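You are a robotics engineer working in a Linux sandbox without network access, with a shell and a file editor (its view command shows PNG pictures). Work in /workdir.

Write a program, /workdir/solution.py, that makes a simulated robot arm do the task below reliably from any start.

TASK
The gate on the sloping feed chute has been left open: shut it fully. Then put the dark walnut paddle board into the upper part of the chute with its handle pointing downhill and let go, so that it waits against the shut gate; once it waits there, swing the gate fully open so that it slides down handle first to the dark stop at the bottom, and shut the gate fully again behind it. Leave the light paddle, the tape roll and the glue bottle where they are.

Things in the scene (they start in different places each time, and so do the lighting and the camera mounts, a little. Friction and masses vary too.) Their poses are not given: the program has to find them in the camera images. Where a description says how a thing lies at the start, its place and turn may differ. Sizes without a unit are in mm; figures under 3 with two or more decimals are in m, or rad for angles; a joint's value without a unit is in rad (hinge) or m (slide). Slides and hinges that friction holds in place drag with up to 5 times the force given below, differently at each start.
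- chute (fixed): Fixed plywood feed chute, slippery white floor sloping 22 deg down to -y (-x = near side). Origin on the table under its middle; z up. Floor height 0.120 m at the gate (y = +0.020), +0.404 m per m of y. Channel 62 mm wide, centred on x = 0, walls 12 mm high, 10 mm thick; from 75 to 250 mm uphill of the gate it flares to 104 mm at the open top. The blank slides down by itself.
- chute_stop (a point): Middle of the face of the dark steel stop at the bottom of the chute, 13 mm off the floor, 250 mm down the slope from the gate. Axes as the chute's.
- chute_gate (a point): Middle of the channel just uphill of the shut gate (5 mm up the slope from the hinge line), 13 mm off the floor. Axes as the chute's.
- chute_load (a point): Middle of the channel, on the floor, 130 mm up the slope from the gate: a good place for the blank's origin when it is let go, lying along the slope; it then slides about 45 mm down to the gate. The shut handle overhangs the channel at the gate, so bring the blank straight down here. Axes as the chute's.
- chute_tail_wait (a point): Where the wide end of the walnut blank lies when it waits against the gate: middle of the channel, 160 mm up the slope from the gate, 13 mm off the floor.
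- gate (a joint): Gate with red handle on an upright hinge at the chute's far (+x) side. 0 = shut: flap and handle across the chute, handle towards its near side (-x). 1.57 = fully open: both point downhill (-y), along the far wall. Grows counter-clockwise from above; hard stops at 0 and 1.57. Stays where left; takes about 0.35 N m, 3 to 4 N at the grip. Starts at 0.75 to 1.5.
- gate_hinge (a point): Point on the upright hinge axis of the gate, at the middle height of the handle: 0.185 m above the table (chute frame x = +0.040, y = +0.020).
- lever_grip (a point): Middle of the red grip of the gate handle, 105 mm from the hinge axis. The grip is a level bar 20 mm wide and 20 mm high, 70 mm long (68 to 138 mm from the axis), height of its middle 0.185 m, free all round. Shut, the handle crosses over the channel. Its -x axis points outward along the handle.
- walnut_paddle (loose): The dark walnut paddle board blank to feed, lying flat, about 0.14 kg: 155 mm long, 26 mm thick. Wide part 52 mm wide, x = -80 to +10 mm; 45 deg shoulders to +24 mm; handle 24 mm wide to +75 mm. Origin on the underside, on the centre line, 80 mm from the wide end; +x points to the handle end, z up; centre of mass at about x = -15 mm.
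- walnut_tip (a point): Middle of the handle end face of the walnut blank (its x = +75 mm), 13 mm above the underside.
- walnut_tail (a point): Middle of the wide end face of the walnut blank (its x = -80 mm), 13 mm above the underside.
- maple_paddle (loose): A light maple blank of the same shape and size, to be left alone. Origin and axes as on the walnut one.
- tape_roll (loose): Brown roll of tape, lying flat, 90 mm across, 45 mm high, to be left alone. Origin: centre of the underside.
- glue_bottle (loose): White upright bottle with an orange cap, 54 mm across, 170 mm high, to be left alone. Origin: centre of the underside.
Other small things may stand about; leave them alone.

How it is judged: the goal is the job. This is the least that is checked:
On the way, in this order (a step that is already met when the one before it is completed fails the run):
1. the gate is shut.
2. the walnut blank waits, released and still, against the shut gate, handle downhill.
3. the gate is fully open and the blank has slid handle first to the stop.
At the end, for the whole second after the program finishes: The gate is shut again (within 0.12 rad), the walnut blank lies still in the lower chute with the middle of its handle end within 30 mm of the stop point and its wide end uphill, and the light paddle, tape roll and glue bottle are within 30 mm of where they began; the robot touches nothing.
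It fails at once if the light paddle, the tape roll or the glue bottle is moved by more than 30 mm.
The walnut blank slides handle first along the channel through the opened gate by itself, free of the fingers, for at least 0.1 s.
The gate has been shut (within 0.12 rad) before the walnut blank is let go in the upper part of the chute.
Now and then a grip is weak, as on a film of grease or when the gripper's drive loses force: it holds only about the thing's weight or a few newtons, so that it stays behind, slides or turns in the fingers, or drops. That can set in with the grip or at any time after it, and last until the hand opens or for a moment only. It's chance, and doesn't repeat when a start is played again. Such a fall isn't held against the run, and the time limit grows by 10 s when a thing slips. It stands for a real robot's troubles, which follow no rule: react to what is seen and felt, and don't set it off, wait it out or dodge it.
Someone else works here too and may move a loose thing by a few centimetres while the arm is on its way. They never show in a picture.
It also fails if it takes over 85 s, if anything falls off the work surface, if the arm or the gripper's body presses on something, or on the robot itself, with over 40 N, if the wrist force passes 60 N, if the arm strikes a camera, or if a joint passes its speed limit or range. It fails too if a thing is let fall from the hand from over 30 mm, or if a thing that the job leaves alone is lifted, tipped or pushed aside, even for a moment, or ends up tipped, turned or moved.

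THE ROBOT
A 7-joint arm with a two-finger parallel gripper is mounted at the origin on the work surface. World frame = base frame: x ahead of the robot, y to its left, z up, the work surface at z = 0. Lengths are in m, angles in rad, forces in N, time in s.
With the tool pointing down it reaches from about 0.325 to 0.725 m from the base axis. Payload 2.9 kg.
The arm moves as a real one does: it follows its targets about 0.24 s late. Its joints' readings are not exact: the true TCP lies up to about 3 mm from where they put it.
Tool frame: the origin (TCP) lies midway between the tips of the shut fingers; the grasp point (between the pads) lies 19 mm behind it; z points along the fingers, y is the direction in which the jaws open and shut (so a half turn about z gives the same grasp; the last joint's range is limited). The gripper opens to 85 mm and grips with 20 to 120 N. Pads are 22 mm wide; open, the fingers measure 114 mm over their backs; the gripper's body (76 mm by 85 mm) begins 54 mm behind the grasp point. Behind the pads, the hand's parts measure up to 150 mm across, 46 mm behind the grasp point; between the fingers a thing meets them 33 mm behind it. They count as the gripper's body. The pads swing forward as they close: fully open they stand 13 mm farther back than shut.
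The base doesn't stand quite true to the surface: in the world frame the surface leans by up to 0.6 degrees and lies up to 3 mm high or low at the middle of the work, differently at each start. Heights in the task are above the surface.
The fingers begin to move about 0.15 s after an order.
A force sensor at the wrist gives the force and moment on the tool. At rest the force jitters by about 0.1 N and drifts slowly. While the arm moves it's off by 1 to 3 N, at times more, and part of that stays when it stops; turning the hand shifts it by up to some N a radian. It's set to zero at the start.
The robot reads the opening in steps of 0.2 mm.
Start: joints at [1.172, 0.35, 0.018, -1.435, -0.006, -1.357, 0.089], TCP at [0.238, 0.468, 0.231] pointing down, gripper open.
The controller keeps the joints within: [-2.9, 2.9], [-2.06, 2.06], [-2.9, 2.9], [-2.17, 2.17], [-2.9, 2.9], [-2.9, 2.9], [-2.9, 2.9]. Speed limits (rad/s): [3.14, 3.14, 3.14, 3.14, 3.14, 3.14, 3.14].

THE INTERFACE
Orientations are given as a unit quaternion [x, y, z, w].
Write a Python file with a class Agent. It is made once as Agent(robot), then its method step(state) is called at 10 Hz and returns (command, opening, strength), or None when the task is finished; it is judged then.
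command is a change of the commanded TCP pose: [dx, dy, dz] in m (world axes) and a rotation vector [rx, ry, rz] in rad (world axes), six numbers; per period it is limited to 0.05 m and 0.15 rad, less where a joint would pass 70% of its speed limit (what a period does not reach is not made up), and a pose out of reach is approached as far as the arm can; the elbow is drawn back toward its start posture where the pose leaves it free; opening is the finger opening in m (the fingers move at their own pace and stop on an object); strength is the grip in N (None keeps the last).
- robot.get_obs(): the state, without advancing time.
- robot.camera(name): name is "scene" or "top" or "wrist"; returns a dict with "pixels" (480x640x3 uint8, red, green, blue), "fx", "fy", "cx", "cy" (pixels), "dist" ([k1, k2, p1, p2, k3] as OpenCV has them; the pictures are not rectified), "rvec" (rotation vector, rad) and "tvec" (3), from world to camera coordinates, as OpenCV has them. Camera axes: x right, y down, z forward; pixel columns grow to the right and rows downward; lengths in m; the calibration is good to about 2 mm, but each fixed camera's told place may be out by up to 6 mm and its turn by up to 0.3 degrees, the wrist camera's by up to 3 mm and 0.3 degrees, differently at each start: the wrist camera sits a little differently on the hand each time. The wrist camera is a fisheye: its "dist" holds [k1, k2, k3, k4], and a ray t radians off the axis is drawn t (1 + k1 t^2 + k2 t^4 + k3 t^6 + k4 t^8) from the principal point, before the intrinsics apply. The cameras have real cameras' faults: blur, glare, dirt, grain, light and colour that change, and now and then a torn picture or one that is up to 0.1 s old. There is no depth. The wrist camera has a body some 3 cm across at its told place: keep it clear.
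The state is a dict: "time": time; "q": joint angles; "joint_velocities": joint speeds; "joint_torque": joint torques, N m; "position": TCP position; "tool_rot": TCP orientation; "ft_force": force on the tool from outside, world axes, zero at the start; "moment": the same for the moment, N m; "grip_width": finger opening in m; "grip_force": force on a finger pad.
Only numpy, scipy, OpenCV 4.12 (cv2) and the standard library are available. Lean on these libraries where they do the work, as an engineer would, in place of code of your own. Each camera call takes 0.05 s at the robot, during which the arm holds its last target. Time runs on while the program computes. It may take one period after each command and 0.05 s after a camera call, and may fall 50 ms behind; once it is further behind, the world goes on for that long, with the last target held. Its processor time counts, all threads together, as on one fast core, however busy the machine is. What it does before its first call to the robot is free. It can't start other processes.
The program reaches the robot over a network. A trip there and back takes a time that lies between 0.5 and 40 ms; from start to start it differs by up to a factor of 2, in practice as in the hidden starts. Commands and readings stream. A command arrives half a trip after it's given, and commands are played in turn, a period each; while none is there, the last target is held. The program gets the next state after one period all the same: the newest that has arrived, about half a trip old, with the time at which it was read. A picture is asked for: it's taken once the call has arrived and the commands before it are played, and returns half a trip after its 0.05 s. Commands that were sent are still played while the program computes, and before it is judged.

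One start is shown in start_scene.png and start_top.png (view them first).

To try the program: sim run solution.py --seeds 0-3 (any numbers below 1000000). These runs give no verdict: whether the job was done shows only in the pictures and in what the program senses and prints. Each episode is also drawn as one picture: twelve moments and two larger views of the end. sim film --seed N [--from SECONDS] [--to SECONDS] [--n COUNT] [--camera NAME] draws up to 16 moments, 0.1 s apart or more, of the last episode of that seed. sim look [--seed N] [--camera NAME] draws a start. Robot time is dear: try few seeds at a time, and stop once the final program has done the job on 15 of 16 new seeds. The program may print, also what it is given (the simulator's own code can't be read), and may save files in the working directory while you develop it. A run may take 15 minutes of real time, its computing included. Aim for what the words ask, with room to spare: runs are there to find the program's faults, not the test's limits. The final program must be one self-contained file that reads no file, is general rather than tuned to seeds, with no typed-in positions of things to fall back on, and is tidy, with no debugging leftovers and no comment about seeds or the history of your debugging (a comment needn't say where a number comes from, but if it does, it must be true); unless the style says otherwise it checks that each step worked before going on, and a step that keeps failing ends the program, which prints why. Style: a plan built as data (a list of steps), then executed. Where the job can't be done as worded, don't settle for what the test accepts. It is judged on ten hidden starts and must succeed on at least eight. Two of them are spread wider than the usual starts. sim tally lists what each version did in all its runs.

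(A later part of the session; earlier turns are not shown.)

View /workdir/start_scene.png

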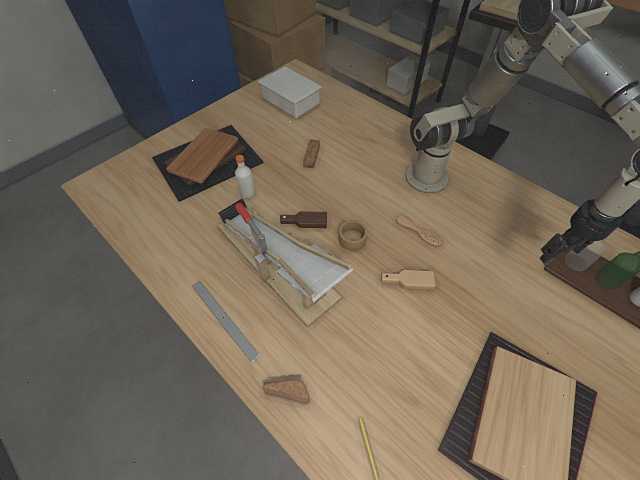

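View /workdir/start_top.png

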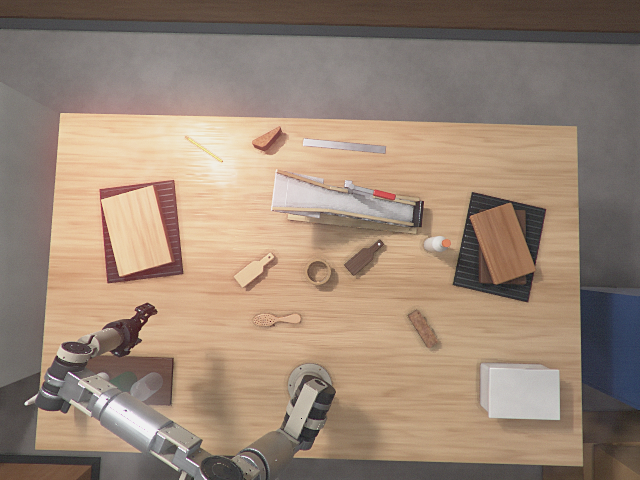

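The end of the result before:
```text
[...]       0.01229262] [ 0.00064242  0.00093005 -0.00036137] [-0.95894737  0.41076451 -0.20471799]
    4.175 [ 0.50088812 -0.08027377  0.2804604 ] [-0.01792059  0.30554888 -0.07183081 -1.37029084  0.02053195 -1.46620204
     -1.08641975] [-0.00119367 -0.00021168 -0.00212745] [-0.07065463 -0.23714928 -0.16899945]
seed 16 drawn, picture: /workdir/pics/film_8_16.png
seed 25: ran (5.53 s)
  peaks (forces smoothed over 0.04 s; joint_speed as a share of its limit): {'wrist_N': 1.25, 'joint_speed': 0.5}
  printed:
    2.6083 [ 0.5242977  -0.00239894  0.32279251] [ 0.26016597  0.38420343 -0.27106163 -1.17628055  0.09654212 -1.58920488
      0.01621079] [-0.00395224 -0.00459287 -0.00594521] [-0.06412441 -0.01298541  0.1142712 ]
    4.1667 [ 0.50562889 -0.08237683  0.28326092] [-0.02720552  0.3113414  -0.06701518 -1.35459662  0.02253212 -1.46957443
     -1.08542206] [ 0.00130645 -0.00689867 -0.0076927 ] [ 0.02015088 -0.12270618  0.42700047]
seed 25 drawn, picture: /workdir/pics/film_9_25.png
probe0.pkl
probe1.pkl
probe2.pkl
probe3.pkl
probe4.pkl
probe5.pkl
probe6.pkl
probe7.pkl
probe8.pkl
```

```bash
cd /workdir; python3 -c "
import pickle,cv2,numpy as np
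np.set_printoptions(precision=4,suppress=True,linewidth=200)
rows=[]
for i in range(1,9):
    shots,log=pickle.load(open(f'data/probe{i}.pkl','rb'))
    rows.append(np.hstack([shots[k][1]['pixels'][:330,:,::-1] for k in (2,3,1)]))
    if i in(3,):
        for l in log: print(round(l['time'],3),l['position'],l['ft_force'],l['joint_velocities'][:3])
cv2.imwrite('/tmp/a.png',np.vstack(rows[:4]));cv2.imwrite('/tmp/b.png',np.vstack(rows[4:]))
"
```

View /tmp/a.png

View /tmp/b.png

```text
0.0 [0.2356 0.467  0.2258] [0. 0. 0.] [-0.0018 -0.0036  0.0006]
0.217 [0.2358 0.467  0.2259] [ 0.1278 -0.4251  0.3778] [ 0.0003 -0.0068 -0.    ]
0.317 [0.2359 0.4669 0.2259] [ 0.1318 -0.2541  0.6118] [ 0.0208 -0.0031 -0.0349]
0.417 [0.2369 0.4657 0.2284] [-0.3769  0.8354  1.0463] [-0.0215 -0.105  -0.0423]
0.517 [0.2442 0.457  0.232 ] [0.5695 0.5778 0.6552] [-0.1345 -0.1576 -0.1519]
0.617 [0.2535 0.4434 0.2357] [-0.3645  0.506   0.3663] [-0.1844 -0.1975 -0.1802]
0.717 [0.2652 0.425  0.24  ] [-0.2657 -0.3057  0.2455] [-0.2397 -0.2287 -0.2308]
0.817 [0.2795 0.4025 0.245 ] [0.7042 1.0607 0.0751] [-0.297  -0.2409 -0.2695]
0.917 [0.296  0.3767 0.2504] [-0.3335  1.1504  0.3049] [-0.3598 -0.2264 -0.2969]
1.017 [0.3141 0.3479 0.2564] [-1.5192  0.8213  1.941 ] [-0.4213 -0.1993 -0.3233]
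1.117 [0.3336 0.3169 0.2628] [-1.6687 -0.0117  2.1392] [-0.4881 -0.1461 -0.3371]
1.217 [0.3535 0.2836 0.2687] [-1.493   1.042   1.9279] [-0.5561 -0.0777 -0.3381]
1.317 [0.3723 0.2483 0.2731] [0.1516 2.0072 0.7463] [-0.6094 -0.0014 -0.3247]
1.417 [0.3928 0.2143 0.2813] [ 0.7562 -1.5156  0.1125] [-0.6549  0.0163 -0.3069]
1.517 [0.4131 0.1805 0.2895] [ 0.7489 -1.3204  0.6021] [-0.6953  0.1435 -0.2566]
1.617 [0.4325 0.148  0.2963] [ 1.4779  1.9207 -0.2963] [-0.7092  0.2112 -0.1987]
1.717 [0.4508 0.1171 0.3027] [ 0.7979 -0.5715  1.3003] [-0.7001  0.2521 -0.1429]
1.817 [0.4677 0.0884 0.3086] [ 0.8512 -1.0276  0.8363] [-0.6784  0.2734 -0.0792]
1.917 [0.4827 0.0618 0.3138] [1.9675 0.0633 0.7802] [-0.6476  0.2648 -0.0186]
2.017 [0.4953 0.037  0.3183] [ 1.631  -0.5482  1.891 ] [-0.5586  0.2291 -0.0219]
2.117 [0.5048 0.0183 0.3219] [ 1.5083 -0.5786  0.895 ] [-0.4224  0.1738  0.0387]
2.217 [0.5112 0.0056 0.3243] [ 1.1885 -0.3025  0.6514] [-0.2866  0.1007  0.0959]
2.317 [0.5157 0.0007 0.3255] [ 0.6351 -0.9904  0.7344] [-0.1566  0.0626  0.1373]
2.417 [0.5186 0.0009 0.3256] [ 0.5042 -1.0137  0.7151] [-0.1016  0.0271  0.1301]
2.517 [0.5202 0.0016 0.3254] [ 0.7631 -0.3834  0.7582] [-0.0692  0.0019  0.1243]
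2.617 [0.5212 0.0021 0.3251] [ 0.7714 -0.2855  0.7819] [-0.0607  0.0018  0.1212]
2.775 [0.5224 0.0038 0.3243] [ 0.9357 -0.6014  0.66  ] [-0.0298 -0.004   0.091 ]
2.875 [0.5231 0.0053 0.3239] [0.8497 1.0283 0.3034] [-0.1033 -0.0202  0.1243]
2.975 [0.5222 0.0009 0.3237] [ 1.4644 -0.746   1.1435] [-0.1693 -0.0616  0.1392]
3.075 [ 0.521  -0.0044  0.3213] [0.7197 0.3766 0.3973] [-0.2285 -0.076   0.1701]
3.175 [ 0.5193 -0.0122  0.3176] [ 1.2864 -1.398   1.7609] [-0.2872 -0.0884  0.1936]
3.275 [ 0.5171 -0.0218  0.3129] [-0.1781  0.5077  2.2789] [-0.3286 -0.0891  0.2021]
3.375 [ 0.5145 -0.0327  0.3077] [0.6764 0.5738 1.2873] [-0.3525 -0.0821  0.1972]
3.475 [ 0.5118 -0.0438  0.3022] [-1.061   0.0526  0.5403] [-0.3466 -0.0679  0.1881]
3.575 [ 0.5092 -0.0544  0.297 ] [ 0.9328 -0.5687  0.3132] [-0.3161 -0.0551  0.1667]
3.675 [ 0.5069 -0.0636  0.2926] [ 0.35    0.8629 -0.2285] [-0.2607 -0.0418  0.136 ]
3.775 [ 0.505  -0.0711  0.2893] [ 1.0384 -0.1966  0.2864] [-0.2076 -0.0248  0.1015]
3.875 [ 0.5037 -0.0771  0.2874] [ 0.4927  0.0516 -0.1692] [-0.1563 -0.0164  0.0738]
3.975 [ 0.5029 -0.0802  0.2864] [ 0.4743 -0.4464  0.6919] [-0.0456 -0.0243  0.0672]
4.075 [ 0.5027 -0.0794  0.2858] [ 0.6121 -0.0276  0.8727] [-0.0181 -0.021   0.0444]
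4.175 [ 0.5025 -0.0785  0.2857] [ 0.2178 -0.3595  0.7694] [-0.0063 -0.0172  0.0391]
```

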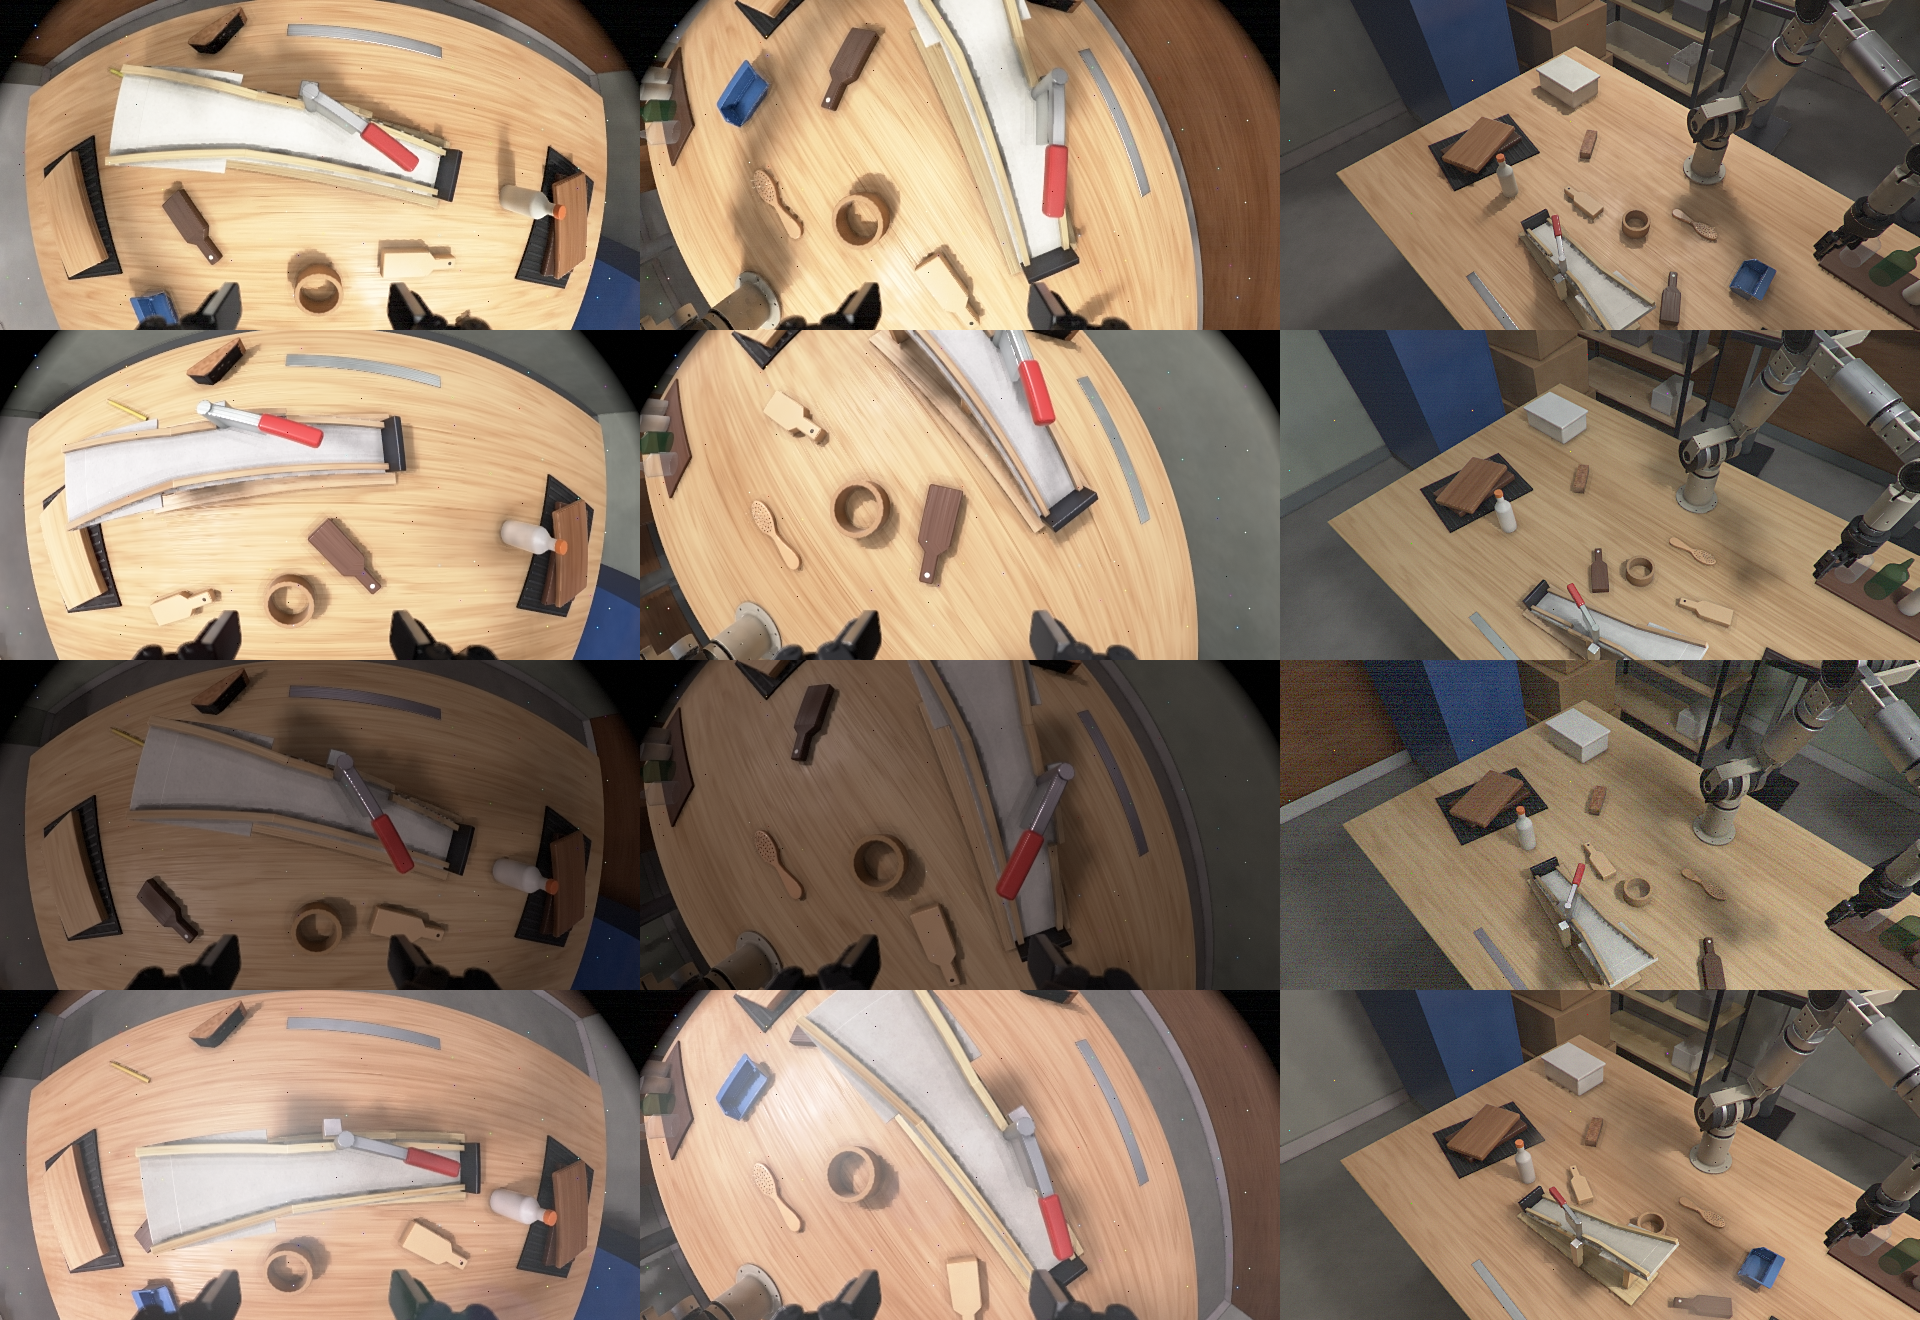

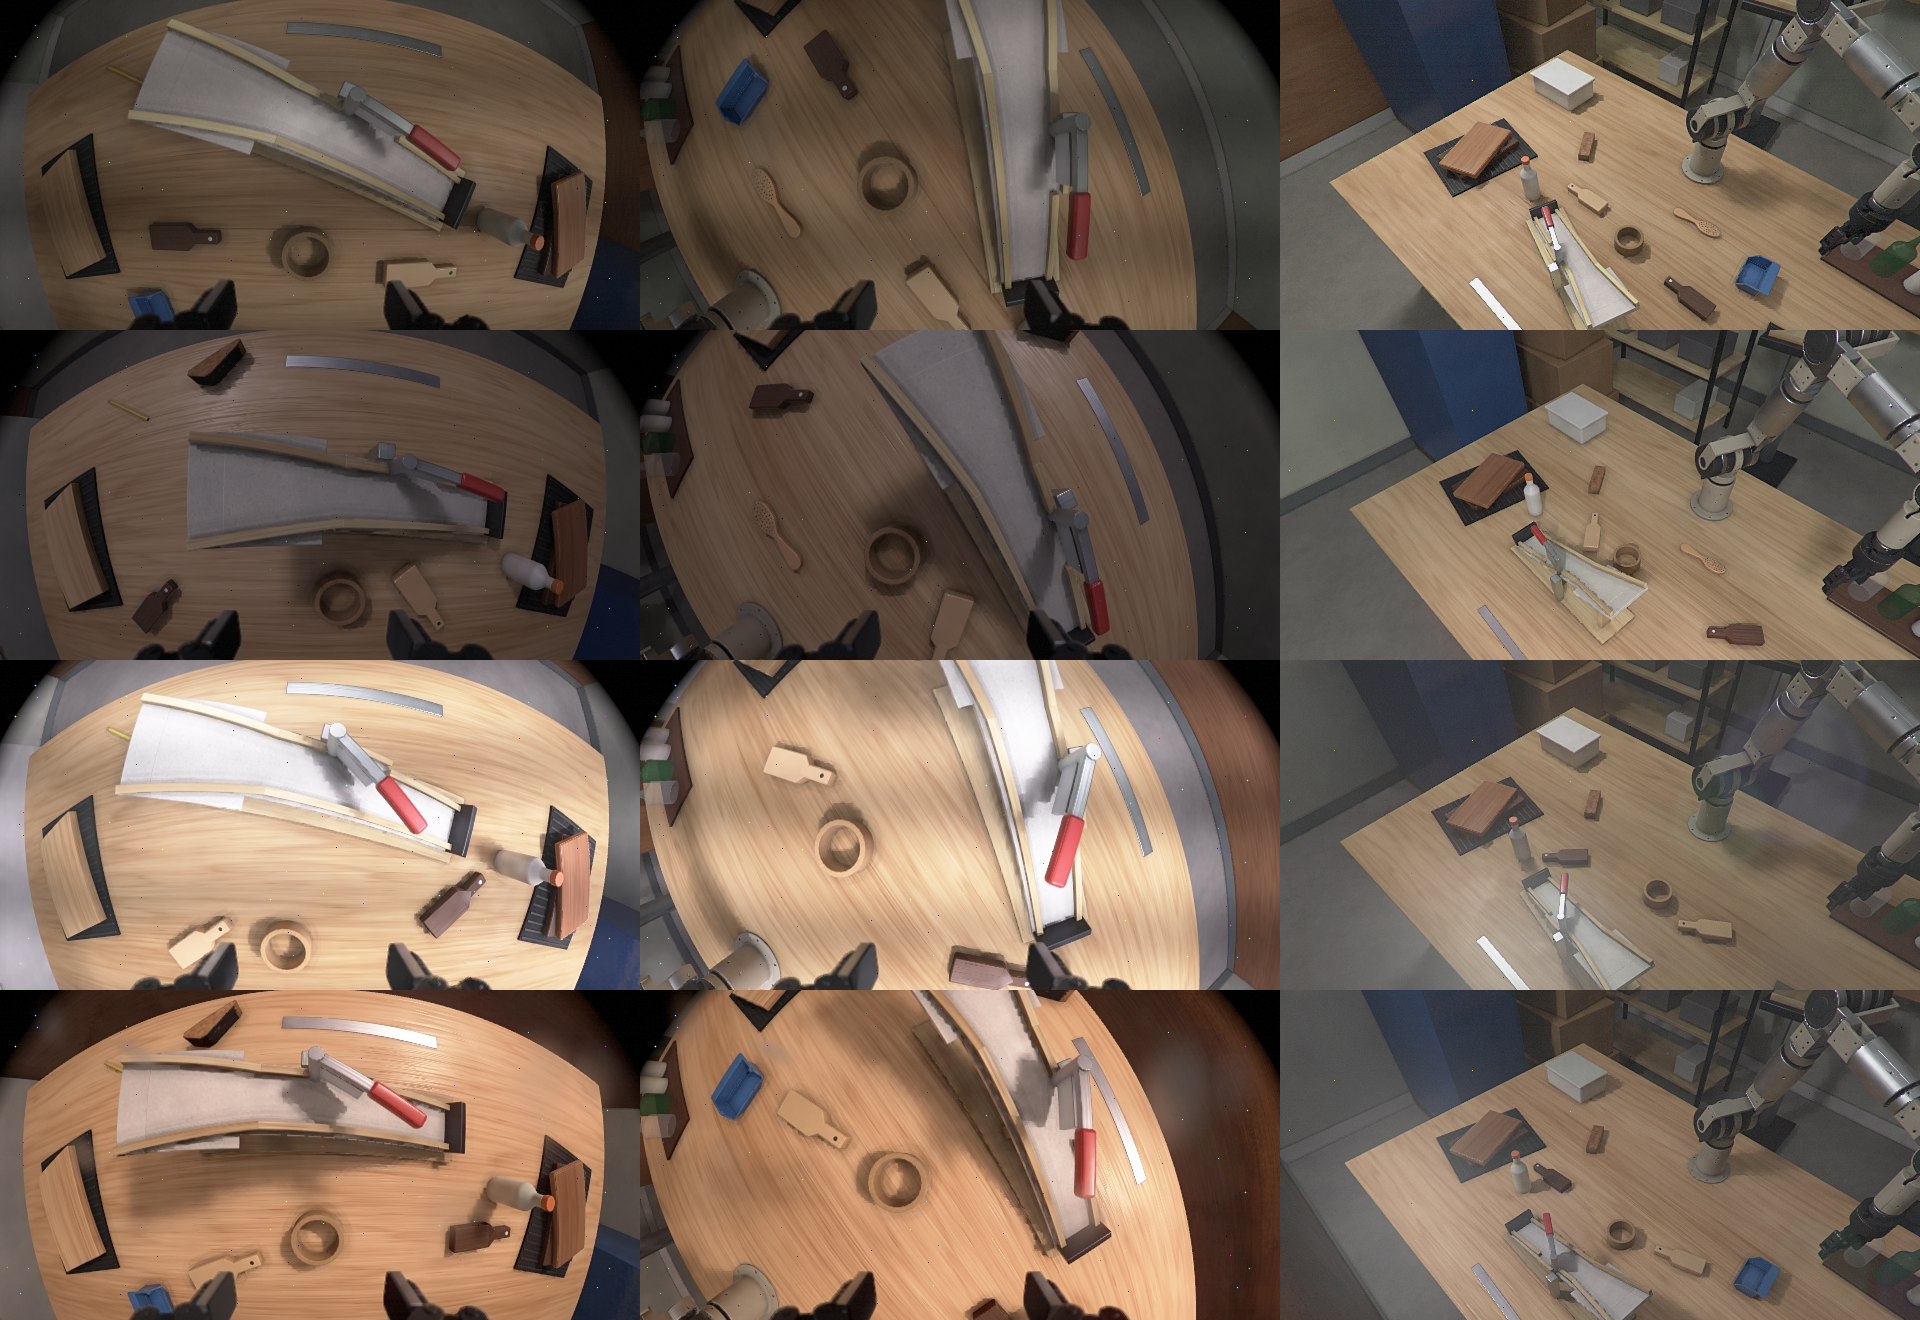

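```bash
cd /workdir; cat > dev/p1.py <<'E'
"""Feed the walnut blank through the gated chute.

The job is the list PLAN at the end of this file. Things are found by a coarse template search followed by
a fit of their known outlines to the edges in the pictures. Poses are 4x4 matrices; units are m, rad, N, s.
"""
from collections import deque, namedtuple
from itertools import product

import cv2
import numpy as np
from scipy.ndimage import map_coordinates, maximum_filter
from scipy.optimize import least_squares
from scipy.spatial.transform import Rotation

cv2.setNumThreads(1)


# ---------------------------------------------------------------- poses

def pose(xyz=(0, 0, 0), turn=(0, 0, 0)):
    """Pose from a position and a rotation vector."""
    matrix = np.eye(4)
    matrix[:3, :3] = cv2.Rodrigues(np.array(turn, float))[0]
    matrix[:3, 3] = xyz
    return matrix


def shift(x=0.0, y=0.0, z=0.0):
    return pose((x, y, z))


def turn(x=0.0, y=0.0, z=0.0):
    return pose(turn=(x, y, z))


inverse = np.linalg.inv


def place(frame, points):
    return np.asarray(points, float) @ frame[:3, :3].T + frame[:3, 3]


def heading(frame):
    return np.arctan2(frame[1, 0], frame[0, 0])


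def difference(start, end):
    """Translation and rotation vector, in world axes, that lead from one pose to another."""
    return np.r_[end[:3, 3] - start[:3, 3], Rotation.from_matrix(end[:3, :3] @ start[:3, :3].T).as_rotvec()]


def moved(frame, delta):
    result = pose(turn=delta[3:]) @ frame
    result[:3, 3] = frame[:3, 3] + delta[:3]
    return result


def lattice(xs, ys, zs):
    return np.array(list(product(xs, ys, zs)), float)


# ---------------------------------------------------------------- shapes

SLOPE = shift(0, 0.020, 0.120) @ turn(x=np.radians(22))     # chute floor at the gate; y runs up the slope
HINGE = shift(0.040, 0.020, 0.185)
SLOPE_END = 0.250
WALL_HEIGHT = 0.012
GATE_SHUT, GATE_OPEN = 0.0, 1.57
GRIP_SPAN = (0.068, 0.138)

BLANK_OUTLINE = np.array([(-80, -26), (10, -26), (24, -12), (75, -12),
                          (75, 12), (24, 12), (10, 26), (-80, 26)]) / 1000
BLANK_THICKNESS, BLANK_WIDTH = 0.026, 0.052
BLANK_TIP, BLANK_BALANCE = 0.075, -0.015

TAPE_RADIUS, TAPE_HEIGHT = 0.045, 0.045
BOTTLE_RADIUS, BOTTLE_HEIGHT = 0.027, 0.170

LAYERS = DARK, WHITE, WOOD, RED = range(4)

# Samples along the edges of a solid: place, direction, the normals of the two faces that meet there,
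# and the picture layer that is higher on the solid than beside it.
Edges = namedtuple('Edges', 'point along normal_a normal_b layer')


def side_edges(path, low, high, layer, spacing=0.005):
    """Upper and lower edges of the upright faces along a path that has the solid on its left."""
    rows = []
    for a, b in zip(np.array(path[:-1]), np.array(path[1:])):
        length = np.linalg.norm(b - a)
        along = np.r_[(b - a) / length, 0]
        outward = np.cross(along, (0, 0, 1))
        count = max(2, round(length / spacing))
        for share, (z, up) in product((np.arange(count) + 0.5) / count, ((low, -1), (high, 1))):
            rows.append((np.r_[a + share * (b - a), z], along, outward, (0, 0, up), layer))
    return Edges(*map(np.array, zip(*rows)))


def joined(*parts):
    return Edges(*map(np.concatenate, zip(*parts)))


def closed(outline):
    return np.vstack([outline, outline[:1]])


def half_channel(s):
    """Half the width of the channel, s up the slope from the gate."""
    return np.interp(s, (0.075, SLOPE_END), (0.031, 0.052))


def wall_path(side, *stations):
    return [(side * half_channel(s), s) for s in stations]


CHUTE_EDGES = joined(                                       # in the SLOPE frame
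    side_edges(wall_path(-1, -0.24, 0.075, 0.24), 0, WALL_HEIGHT, WOOD, 0.008),
    side_edges(wall_path(1, 0.24, 0.075, 0.02), 0, WALL_HEIGHT, WOOD, 0.008),
    side_edges(wall_path(1, -0.11, -0.24), 0, WALL_HEIGHT, WOOD, 0.008),
    side_edges([(0.045, SLOPE_END), (-0.045, SLOPE_END)], -0.006, 0, WHITE, 0.004),
    side_edges([(0.024, -SLOPE_END), (-0.024, -SLOPE_END)], 0, 0.03, DARK, 0.003))
GRIP_EDGES = side_edges(closed([(-GRIP_SPAN[1], -0.01), (-GRIP_SPAN[0], -0.01),
                                (-GRIP_SPAN[0], 0.01), (-GRIP_SPAN[1], 0.01)]), -0.009, 0.009, RED, 0.004)
BLANK_EDGES = side_edges(closed(BLANK_OUTLINE), 0, BLANK_THICKNESS, DARK, 0.004)


def gate_frame(chute, angle):
    return chute @ HINGE @ turn(z=angle)


# ---------------------------------------------------------------- pictures

class View:
    """One picture with its camera model and its colour layers (logarithmic, so exposure hardly matters)."""

    def __init__(self, shot, fisheye):
        self.lens = cv2.fisheye if fisheye else cv2
        self.matrix = np.array([[shot['fx'], 0, shot['cx']], [0, shot['fy'], shot['cy']], [0, 0, 1]])
        self.dist = np.array(shot['dist'], float)
        self.from_world = pose(shot['tvec'], shot['rvec'])
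        self.centre = inverse(self.from_world)[:3, 3]
        pixels = cv2.GaussianBlur(cv2.medianBlur(shot['pixels'], 3).astype(np.float32), (0, 0), 0.7)
        red, green, blue = cv2.split(np.log(pixels + 8))
        self.layers = {DARK: -green, WHITE: 2 * (blue - red), WOOD: 2 * (red - blue), RED: red - green}
        self.clear = np.ones(red.shape, np.uint8)

    def project(self, points):
        local = place(self.from_world, np.reshape(points, (-1, 3)))
        local[:, 2] = np.maximum(local[:, 2], 1e-3)
        pixels = self.lens.projectPoints(local[None], np.zeros(3), np.zeros(3), self.matrix, self.dist)[0]
        return pixels.reshape(np.shape(points)[:-1] + (2,))

    def hide(self, corners):
        """Mark what lies behind a convex solid as not to be used."""
        cv2.fillConvexPoly(self.clear, cv2.convexHull(self.project(corners).round().astype(np.int32)), 0)

    def read(self, layer, pixels):
        return map_coordinates(self.layers[layer], (pixels[..., 1], pixels[..., 0]), order=1, mode='nearest')

    def usable(self, pixels):
        return map_coordinates(self.clear, (pixels[..., 1], pixels[..., 0]), order=0) > 0

    def flatten(self, layer, corner, size, cell):
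        """A layer redrawn on the xy plane of the pose `corner`, with hidden parts filled in neutrally."""
        to_camera = (self.from_world @ corner)[:3, (0, 1, 3)] * (cell, cell, 1)
        maps = self.lens.initUndistortRectifyMap(self.matrix, self.dist, inverse(to_camera), np.eye(3),
                                                 size, cv2.CV_32FC1)
        image = cv2.remap(self.layers[layer], *maps, cv2.INTER_LINEAR)
        seen = cv2.remap(self.clear, *maps, cv2.INTER_NEAREST) > 0
        return np.where(seen, image - np.median(image[seen]), 0) if seen.any() else np.zeros_like(image)


Fit = namedtuple('Fit', 'frame support')        # support: share of the outline that lies on picture edges
Match = namedtuple('Match', 'view point normal target strong')
MIN_EDGE = 0.025                                # change of a layer per pixel


def match_edges(view, edges, frame, reach):
    """For each sample on the silhouette, find the best step in the picture within `reach` across it."""
    sight = place(inverse(frame), view.centre) - edges.point
    on_outline = (np.sum(sight * edges.normal_a, 1) > 0) != (np.sum(sight * edges.normal_b, 1) > 0)
    point, along, normal_a, normal_b, layer = (column[on_outline] for column in edges)
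    here, ahead, inside = view.project(place(frame, [point, point + 1e-3 * along,
                                                     point - 1e-3 * (normal_a + normal_b)]))
    normal = (ahead - here)[:, ::-1] * (1, -1)
    normal *= np.sign(np.sum(normal * (inside - here), 1))[:, None]
    normal /= np.linalg.norm(normal, axis=1)[:, None] + 1e-9
    span = max(2.0, reach * view.matrix[0, 0] / np.linalg.norm(view.centre - frame[:3, 3]))
    offsets = np.arange(-round(2 * span) - 2, round(2 * span) + 3) / 2
    lines = here[:, None] + offsets[:, None] * normal[:, None]
    profile = np.zeros(lines.shape[:2])
    for kind in set(layer):
        profile[layer == kind] = view.read(kind, lines[layer == kind])
    rise, offsets = (profile[:, 4:] - profile[:, :-4]) / 2, offsets[2:-2]
    best = np.argmax(rise * (1 - 0.3 * (offsets / span) ** 2), 1)
    peak = np.maximum(rise - 0.7 * rise[np.arange(len(best)), best][:, None], 0) + 1e-9
    peak *= np.abs(offsets - offsets[best][:, None]) <= 1.5
    target = here + (peak @ offsets / peak.sum(1))[:, None] * normal
    keep = view.usable(here) & view.usable(target)
    return Match(view, point[keep], normal[keep], target[keep], (rise.max(1) > MIN_EDGE)[keep])


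def misfit(match, frame):
    if not len(match.point):
        return np.zeros(0)
    return np.sum((match.view.project(place(frame, match.point)) - match.target) * match.normal, 1)


def fit_edges(views, edges, guess, doubt, reaches=(0.010, 0.005, 0.003)):
    """Refine a pose on the picture edges. `doubt` is how far the guess may be out along and about its axes."""
    def frame_of(x):
        return guess @ pose(*np.split(x * doubt, 2))

    def residuals(x):
        frame = frame_of(x)
        errors = np.concatenate([misfit(match, frame)[match.strong] for match in matches])
        return np.r_[np.sign(errors) * np.sqrt(np.log1p((errors / slack) ** 2)), x]

    x = np.zeros(6)
    for reach in reaches:
        matches = [match_edges(view, edges, frame_of(x), reach) for view in views]
        slack = max(1.0, 250 * reach)
        x = least_squares(residuals, x, max_nfev=12, ftol=1e-3).x
    frame = frame_of(x)
    hits = np.concatenate([(np.abs(misfit(match, frame)) < 1.5) & match.strong for match in matches])
    return Fit(frame, hits.sum() / max(len(hits), 30))


def peaks(score, count, apart):
    """Columns and rows of the highest local maxima."""
    rows, columns = np.nonzero(score == maximum_filter(score, apart))
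    best = np.argsort(-score[rows, columns])[:count]
    return list(zip(columns[best], rows[best]))


class Area:
    """A gridded rectangle in the xy plane of a pose."""

    def __init__(self, frame, half_x, half_y, cell):
        self.corner, self.cell = frame @ shift(-half_x, -half_y), cell
        self.size = round(2 * half_x / cell) + 1, round(2 * half_y / cell) + 1

    def image(self, view, layer, height):
        return view.flatten(layer, self.corner @ shift(z=height), self.size, self.cell)

    def frame_at(self, column, row):
        return self.corner @ shift(column * self.cell, row * self.cell)

    def spots(self, view, layer, height, radius):
        """Response to round patches of a layer."""
        image = self.image(view, layer, height)
        return cv2.GaussianBlur(image, (0, 0), 0.6 * radius / self.cell) - \
            cv2.GaussianBlur(image, (0, 0), 1.8 * radius / self.cell)


BENCH = Area(shift(x=0.48), 0.36, 0.56, 0.003)              # all that the arm can reach in front of it


def find_chute(views):
    """Chute pose from the fixed cameras: try all chute and gate angles around each red patch."""
    stations = np.linspace(-0.23, 0.23, 24)
    floor = place(SLOPE, [(k * half_channel(s), s, 0) for s in stations for k in (-0.5, 0.5)])
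    walls = place(SLOPE, [(k * (half_channel(s) + 0.005), s, WALL_HEIGHT) for s in stations for k in (-1, 1)])
    stop = place(SLOPE, lattice((-0.025, 0, 0.025), (-SLOPE_END - 0.005,), (0.02,)))
    grip = lattice(-np.linspace(GRIP_SPAN[0] + 0.008, GRIP_SPAN[1] - 0.008, 5), (0,), (0,))
    redness = np.min([BENCH.spots(view, RED, HINGE[2, 3], 0.015) for view in views], 0)
    shapes = []
    for yaw, angle in product(np.arange(-1.2, 1.21, 0.04), np.arange(0, 1.65, 0.1)):
        points = place(turn(z=yaw), np.vstack([floor, walls, stop, place(gate_frame(np.eye(4), angle), grip)]))
        middle = points[-len(grip):].mean(0) * (1, 1, 0)
        shapes.append((shift(*-middle) @ turn(z=yaw), points - middle))
    cuts = np.cumsum([len(floor), len(walls), len(stop)])
    found = []
    for spot in peaks(redness, 3, 15):
        origin = BENCH.frame_at(*spot)
        score = 0
        for view in views:
            on_floor, on_walls, on_stop, on_grip = np.split(
                view.project(place(origin, [points for _, points in shapes])), cuts, axis=1)
            score += (2 * (view.read(WHITE, on_floor).mean(1) - view.read(WHITE, on_walls).mean(1))
                      + 0.5 * (view.read(DARK, on_stop).mean(1) - view.read(DARK, on_floor).mean(1))
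                      + view.read(RED, on_grip).mean(1))
        found.append((score.max(), origin @ shapes[score.argmax()][0]))
    return fit_chute(views, max(found, key=lambda item: item[0])[1], (0.020, 0.010, 0.005))


def fit_chute(views, chute, reaches):
    """Refine the chute pose, which stands upright on the table within the table's small lean."""
    edges = Edges(place(SLOPE, CHUTE_EDGES.point), *(v @ SLOPE[:3, :3].T for v in CHUTE_EDGES[1:4]),
                  CHUTE_EDGES.layer)
    upright = pose((*chute[:2, 3], 0), (0, 0, heading(chute)))
    return fit_edges(views, edges, upright, np.array([0.02, 0.02, 0.002, 0.002, 0.002, 0.1]), reaches)


def find_gate(views, chute):
    """Gate angle, and the support for it."""
    angles = np.arange(-0.1, 1.7, 0.03)
    bar = lattice(-np.linspace(GRIP_SPAN[0] + 0.005, GRIP_SPAN[1] - 0.005, 7), (-0.006, 0, 0.006), (0,))
    points = np.array([place(gate_frame(chute, angle), bar) for angle in angles])
    angle = angles[np.argmax(sum(view.read(RED, view.project(points)).mean(1) for view in views))]
    fit = fit_edges(views, GRIP_EDGES, gate_frame(chute, angle),
                    np.array([0.002, 0.0002, 0.001, 0, 0, 0.1]), (0.008, 0.004))
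    return heading(inverse(chute) @ fit.frame), fit.support


def outline_kernel(outline, angle, cell):
    """Filter that gives the mean of a layer inside an outline less its mean just outside."""
    radius = round((np.abs(outline).max() + 0.02) / cell)
    corners = place(turn(z=angle), np.c_[outline, np.zeros(len(outline))])[:, :2] / cell + radius
    inside = cv2.fillPoly(np.zeros((2 * radius + 1,) * 2, np.uint8), [np.int32(corners * 16)], 1, shift=4)
    rim = (cv2.distanceTransform(1 - inside, cv2.DIST_L2, 3) < 0.014 / cell) & (inside == 0)
    return np.float32(inside / inside.sum() - rim / rim.sum()), np.float32(inside | rim)


def blank_guesses(views, area, count, outline=BLANK_OUTLINE, height=BLANK_THICKNESS, sign=1):
    """Poses on an area where the pictures are darker (lighter if sign is -1) in the shape of an outline."""
    image = sign * np.mean([area.image(view, DARK, 0.7 * height) for view in views], 0, np.float32)
    angles = np.arange(0, 2 * np.pi, np.pi / 18)
    scores = []
    for angle in angles:
        kernel, window = outline_kernel(outline, angle, area.cell)
        window /= window.sum()
        spread = cv2.filter2D(image ** 2, -1, window) - cv2.filter2D(image, -1, window) ** 2
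        scores.append(cv2.filter2D(image, -1, kernel) / np.sqrt(np.maximum(spread, 0) + 0.1 ** 2))
    scores = np.array(scores)
    return [area.frame_at(column, row) @ turn(z=angles[scores[:, row, column].argmax()])
            for column, row in peaks(scores.max(0), count, round(0.04 / area.cell))]
E
cat > dev/t1.py <<'E'
import sys,pickle,time; sys.path.insert(0,'dev')
from p1 import *
np.set_printoptions(precision=4,suppress=True,linewidth=200)
def draw(img,view,edges,frame,k,col):
    m=match_edges(view,edges,frame,0.003)
    if len(m.point):
        for p,e,s in zip(view.project(place(frame,m.point)),misfit(m,frame),m.strong):
            cv2.circle(img,tuple(np.int32((p+.5)*k)),1,col if abs(e)<1.5 and s else (0,0,255),-1)
if __name__=='__main__':
  ims=[]
  for i in range(9):
    shots,log=pickle.load(open(f'data/probe{i}.pkl','rb'))
    V=[View(c,n=='wrist') for n,c,o in shots]
    W=[V[5],V[8]] if i==0 else V[2:4]
    t=time.time(); c=find_chute(V[:2]); t1=time.time()
    print(i,'fixed',c.frame[:3,3],round(heading(c.frame),4),round(c.support,2),np.array(find_gate(V[:2],c.frame)),round(t1-t,2))
    for w in ([W[0]],[W[1]],W):
        t=time.time();f=fit_chute(w,c.frame,(0.012,0.006,0.003)); print('   wrist',f.frame[:3,3],round(heading(f.frame),4),round(f.support,2),np.array(find_gate(w,f.frame)),f.frame[:2,2],round(time.time()-t,2))
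    t=time.time();g=blank_guesses(V[:2],BENCH,4);t1=time.time()
    fs=[fit_edges(V[:2],BLANK_EDGES,x,np.array([.02,.02,.002,.002,.002,.2])) for x in g]
    print('   blank',[(x.frame[:3,3],round(x.support,2)) for x in fs],round(t1-t,2),round(time.time()-t1,2))
    b=fit_edges(W[:1],BLANK_EDGES,fs[0].frame,np.array([.02,.02,.002,.002,.002,.2]));print('   ',b.frame[:3,3],b.support)
    sh=shots[5 if i==0 else 2][1]['pixels']
    img=cv2.resize(cv2.convertScaleAbs(sh[...,::-1],alpha=min(3,170/sh[:300].mean())),None,fx=1.5,fy=1.5)
    draw(img,W[0],CHUTE_EDGES,f.frame@SLOPE,1.5,(0,160,0));draw(img,W[0],GRIP_EDGES,gate_frame(f.frame,find_gate(W,f.frame)[0]),1.5,(255,0,0));draw(img,W[0],BLANK_EDGES,b.frame,1.5,(0,255,0))
    ims.append(img[:450,60:860])
  cv2.imwrite('/tmp/a.png',np.vstack([np.hstack(ims[i:i+2]) for i in (0,2,4,6)]))
E
OMP_NUM_THREADS=1 python3 dev/t1.py
```

View /tmp/a.png

```text
0 fixed [ 0.6401 -0.0642  0.0144] -0.1795 0.97 [1.0549 0.6739] 0.32
   wrist [ 0.641  -0.0612  0.0006] -0.1847 0.89 [1.0935 0.5   ] [0.002  0.0028] 0.02
   wrist [ 0.6416 -0.0611  0.0044] -0.1818 0.82 [1.0778 0.5   ] [0.0018 0.0014] 0.02
   wrist [ 0.6409 -0.0613  0.0023] -0.1814 0.89 [1.0853 0.5543] [0.0033 0.001 ] 0.03
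   blank [(array([ 0.4542, -0.1444,  0.0124]), np.float64(0.78)), (array([ 0.4956,  0.5016, -0.0005]), np.float64(0.61)), (array([ 0.6122, -0.5635,  0.0021]), np.float64(0.45)), (array([0.2766, 0.3702, 0.    ]), np.float64(0.43))] 0.45 0.08
    [ 0.453  -0.1426  0.0066] 0.898989898989899
1 fixed [ 0.6248 -0.0119 -0.0025] -0.1772 0.98 [1.1624 0.8696] 0.23
   wrist [ 0.6277 -0.0099 -0.0024] -0.1785 0.98 [1.1599 0.5   ] [0.0013 0.0022] 0.02
   wrist [ 0.6296 -0.0118 -0.002 ] -0.1784 0.9 [1.1651 0.4348] [0.0008 0.0005] 0.02
   wrist [ 0.6285 -0.011  -0.0014] -0.1754 0.89 [1.145  0.4783] [0.0013 0.0004] 0.02
   blank [(array([ 0.6069, -0.5658, -0.0008]), np.float64(0.46)), (array([ 0.5671, -0.5684, -0.0021]), np.float64(0.47)), (array([0.4838, 0.2292, 0.0013]), np.float64(0.84)), (array([0.5645, 0.5091, 0.0001]), np.float64(0.65))] 0.44 0.07
    [ 0.6082 -0.5707 -0.0031] 0.5656565656565656
2 fixed [0.6631 0.0969 0.0112] 0.0864 1.0 [1.1241 0.7935] 0.23
   wrist [0.6624 0.0959 0.0027] 0.0843 0.99 [1.1401 0.4783] [ 0.     -0.0003] 0.02
   wrist [0.6644 0.0964 0.0011] 0.0856 0.97 [1.1438 0.4783] [-0.0003  0.0001] 0.02
   wrist [0.6629 0.0962 0.0029] 0.0872 0.98 [1.1172 0.4457] [0.0001 0.0002] 0.03
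   blank [(array([ 0.4827, -0.0625,  0.0051]), np.float64(0.82)), (array([ 0.6537, -0.1499,  0.0002]), np.float64(0.4)), (array([ 0.7056, -0.137 , -0.0003]), np.float64(0.46)), (array([0.4862, 0.4974, 0.0025]), np.float64(0.54))] 0.44 0.07
    [ 0.4804 -0.0629  0.0051] 0.8484848484848485
3 fixed [ 0.6144 -0.0411 -0.0002] -0.2342 0.97 [0.8141 0.8913] 0.23
   wrist [ 0.6183 -0.038  -0.0016] -0.2356 0.94 [0.7961 0.4565] [0.0002 0.    ] 0.02
   wrist [ 0.618  -0.0357 -0.0009] -0.238 0.93 [0.8015 0.4565] [0.0005 0.0005] 0.02
   wrist [ 0.6182 -0.0373 -0.0024] -0.2372 0.93 [0.8122 0.4891] [0.0003 0.0004] 0.02
   blank [(array([0.43 , 0.297, 0.002]), np.float64(0.89)), (array([ 0.5872, -0.2955, -0.0025]), np.float64(0.4)), (array([0.5253, 0.5022, 0.0018]), np.float64(0.75)), (array([0.5032, 0.4999, 0.001 ]), np.float64(0.62))] 0.44 0.08
    [ 0.432   0.3062 -0.0031] 0.98989898989899
4 fixed [ 0.5767 -0.0527  0.0095] 0.0669 0.83 [1.3027 0.7065] 0.23
   wrist [ 0.5727 -0.0559  0.0016] 0.0678 0.97 [1.309  0.8261] [ 0.0002 -0.0005] 0.02
   wrist [ 0.5742 -0.0543  0.0011] 0.0694 0.85 [1.3199 0.4783] [0.0001 0.0005] 0.02
   wrist [ 0.5733 -0.0555  0.0017] 0.0678 0.91 [1.3005 0.6087] [ 0.0007 -0.0018] 0.03
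   blank [(array([0.4927, 0.3066, 0.0065]), np.float64(0.85)), (array([0.487 , 0.4973, 0.0019]), np.float64(0.56)), (array([ 0.6075, -0.2928, -0.0028]), np.float64(0.39)), (array([ 0.5655, -0.3023, -0.0019]), np.float64(0.41))] 0.43 0.07
    [0.4894 0.3008 0.0066] 0.30303030303030304
5 fixed [ 0.6222 -0.0448  0.0093] -0.3776 0.99 [1.4323 0.9239] 0.22
   wrist [ 0.6226 -0.0456  0.0016] -0.3862 0.99 [1.4232 0.4565] [-0.0015 -0.0018] 0.01
   wrist [ 0.6221 -0.0461  0.0018] -0.3889 1.0 [1.455  0.4783] [-0.0015 -0.0008] 0.02
   wrist [ 0.6224 -0.0458  0.0019] -0.3874 1.0 [1.4267 0.4565] [-0.0026 -0.0021] 0.02
   blank [(array([0.4656, 0.2517, 0.0099]), np.float64(0.95)), (array([0.5033, 0.4967, 0.0025]), np.float64(0.57)), (array([0.5435, 0.5081, 0.0027]), np.float64(0.55)), (array([ 0.1963, -0.3797,  0.0031]), np.float64(0.65))] 0.45 0.07
    [0.4668 0.2509 0.004 ] 0.9595959595959596
6 fixed [ 0.5884 -0.1235  0.0034] -0.0535 0.84 [1.4232 0.7717] 0.25
   wrist [ 0.5904 -0.1209 -0.0006] -0.0509 1.0 [1.4264 0.413 ] [-0.     -0.0012] 0.02
   wrist [ 0.5911 -0.1214 -0.0006] -0.0497 0.84 [1.4579 0.3913] [-0.0005 -0.0015] 0.02
   wrist [ 0.5908 -0.1211 -0.0004] -0.0501 0.93 [1.4232 0.5   ] [-0.     -0.0023] 0.03
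   blank [(array([ 0.3797,  0.3439, -0.    ]), np.float64(0.88)), (array([ 0.5946, -0.3687, -0.0006]), np.float64(0.42)), (array([ 0.5937, -0.5655, -0.0051]), np.float64(0.5)), (array([0.5023, 0.501 , 0.0001]), np.float64(0.57))] 0.45 0.07
    [ 0.3827  0.347  -0.0034] 0.8686868686868687
7 fixed [ 0.6475 -0.0383 -0.0035] -0.2277 0.86 [0.9554 0.5978] 0.23
   wrist [ 0.6471 -0.0345  0.0046] -0.2278 0.97 [0.9418 0.4783] [0.0002 0.0002] 0.02
   wrist [ 0.6484 -0.0379  0.0019] -0.227 0.96 [0.9783 0.5217] [-0.0009 -0.0001] 0.02
   wrist [ 0.6474 -0.0351  0.0054] -0.2248 0.97 [0.9615 0.4348] [ 0.0003 -0.0007] 0.02
   blank [(array([ 0.5483, -0.5561, -0.0051]), np.float64(0.53)), (array([ 0.5426,  0.506 , -0.0045]), np.float64(0.51)), (array([0.6148, 0.5212, 0.0011]), np.float64(0.56)), (array([ 0.4572, -0.2764, -0.0097]), np.float64(0.66))] 0.44 0.07
    [ 0.547  -0.5616 -0.0046] 0.6262626262626263
8 fixed [ 0.6611 -0.0312 -0.0019] -0.0419 1.0 [1.0783 0.8913] 0.22
   wrist [ 0.6655 -0.0234  0.0006] -0.0414 0.96 [1.094  0.5217] [0.0003 0.0002] 0.02
   wrist [ 0.6643 -0.0267 -0.0011] -0.0429 0.89 [1.0914 0.4783] [ 0.0003 -0.0003] 0.02
   wrist [ 0.6649 -0.0237  0.0007] -0.0437 0.94 [1.0985 0.4348] [0.0003 0.0013] 0.03
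   blank [(array([ 0.4466, -0.3585, -0.0003]), np.float64(0.84)), (array([ 0.5446,  0.5028, -0.0031]), np.float64(0.54)), (array([0.6102, 0.5191, 0.0024]), np.float64(0.68)), (array([ 0.3666, -0.5602, -0.0009]), np.float64(0.53))] 0.44 0.08
    [ 0.4508 -0.3561 -0.004 ] 0.9393939393939394
```

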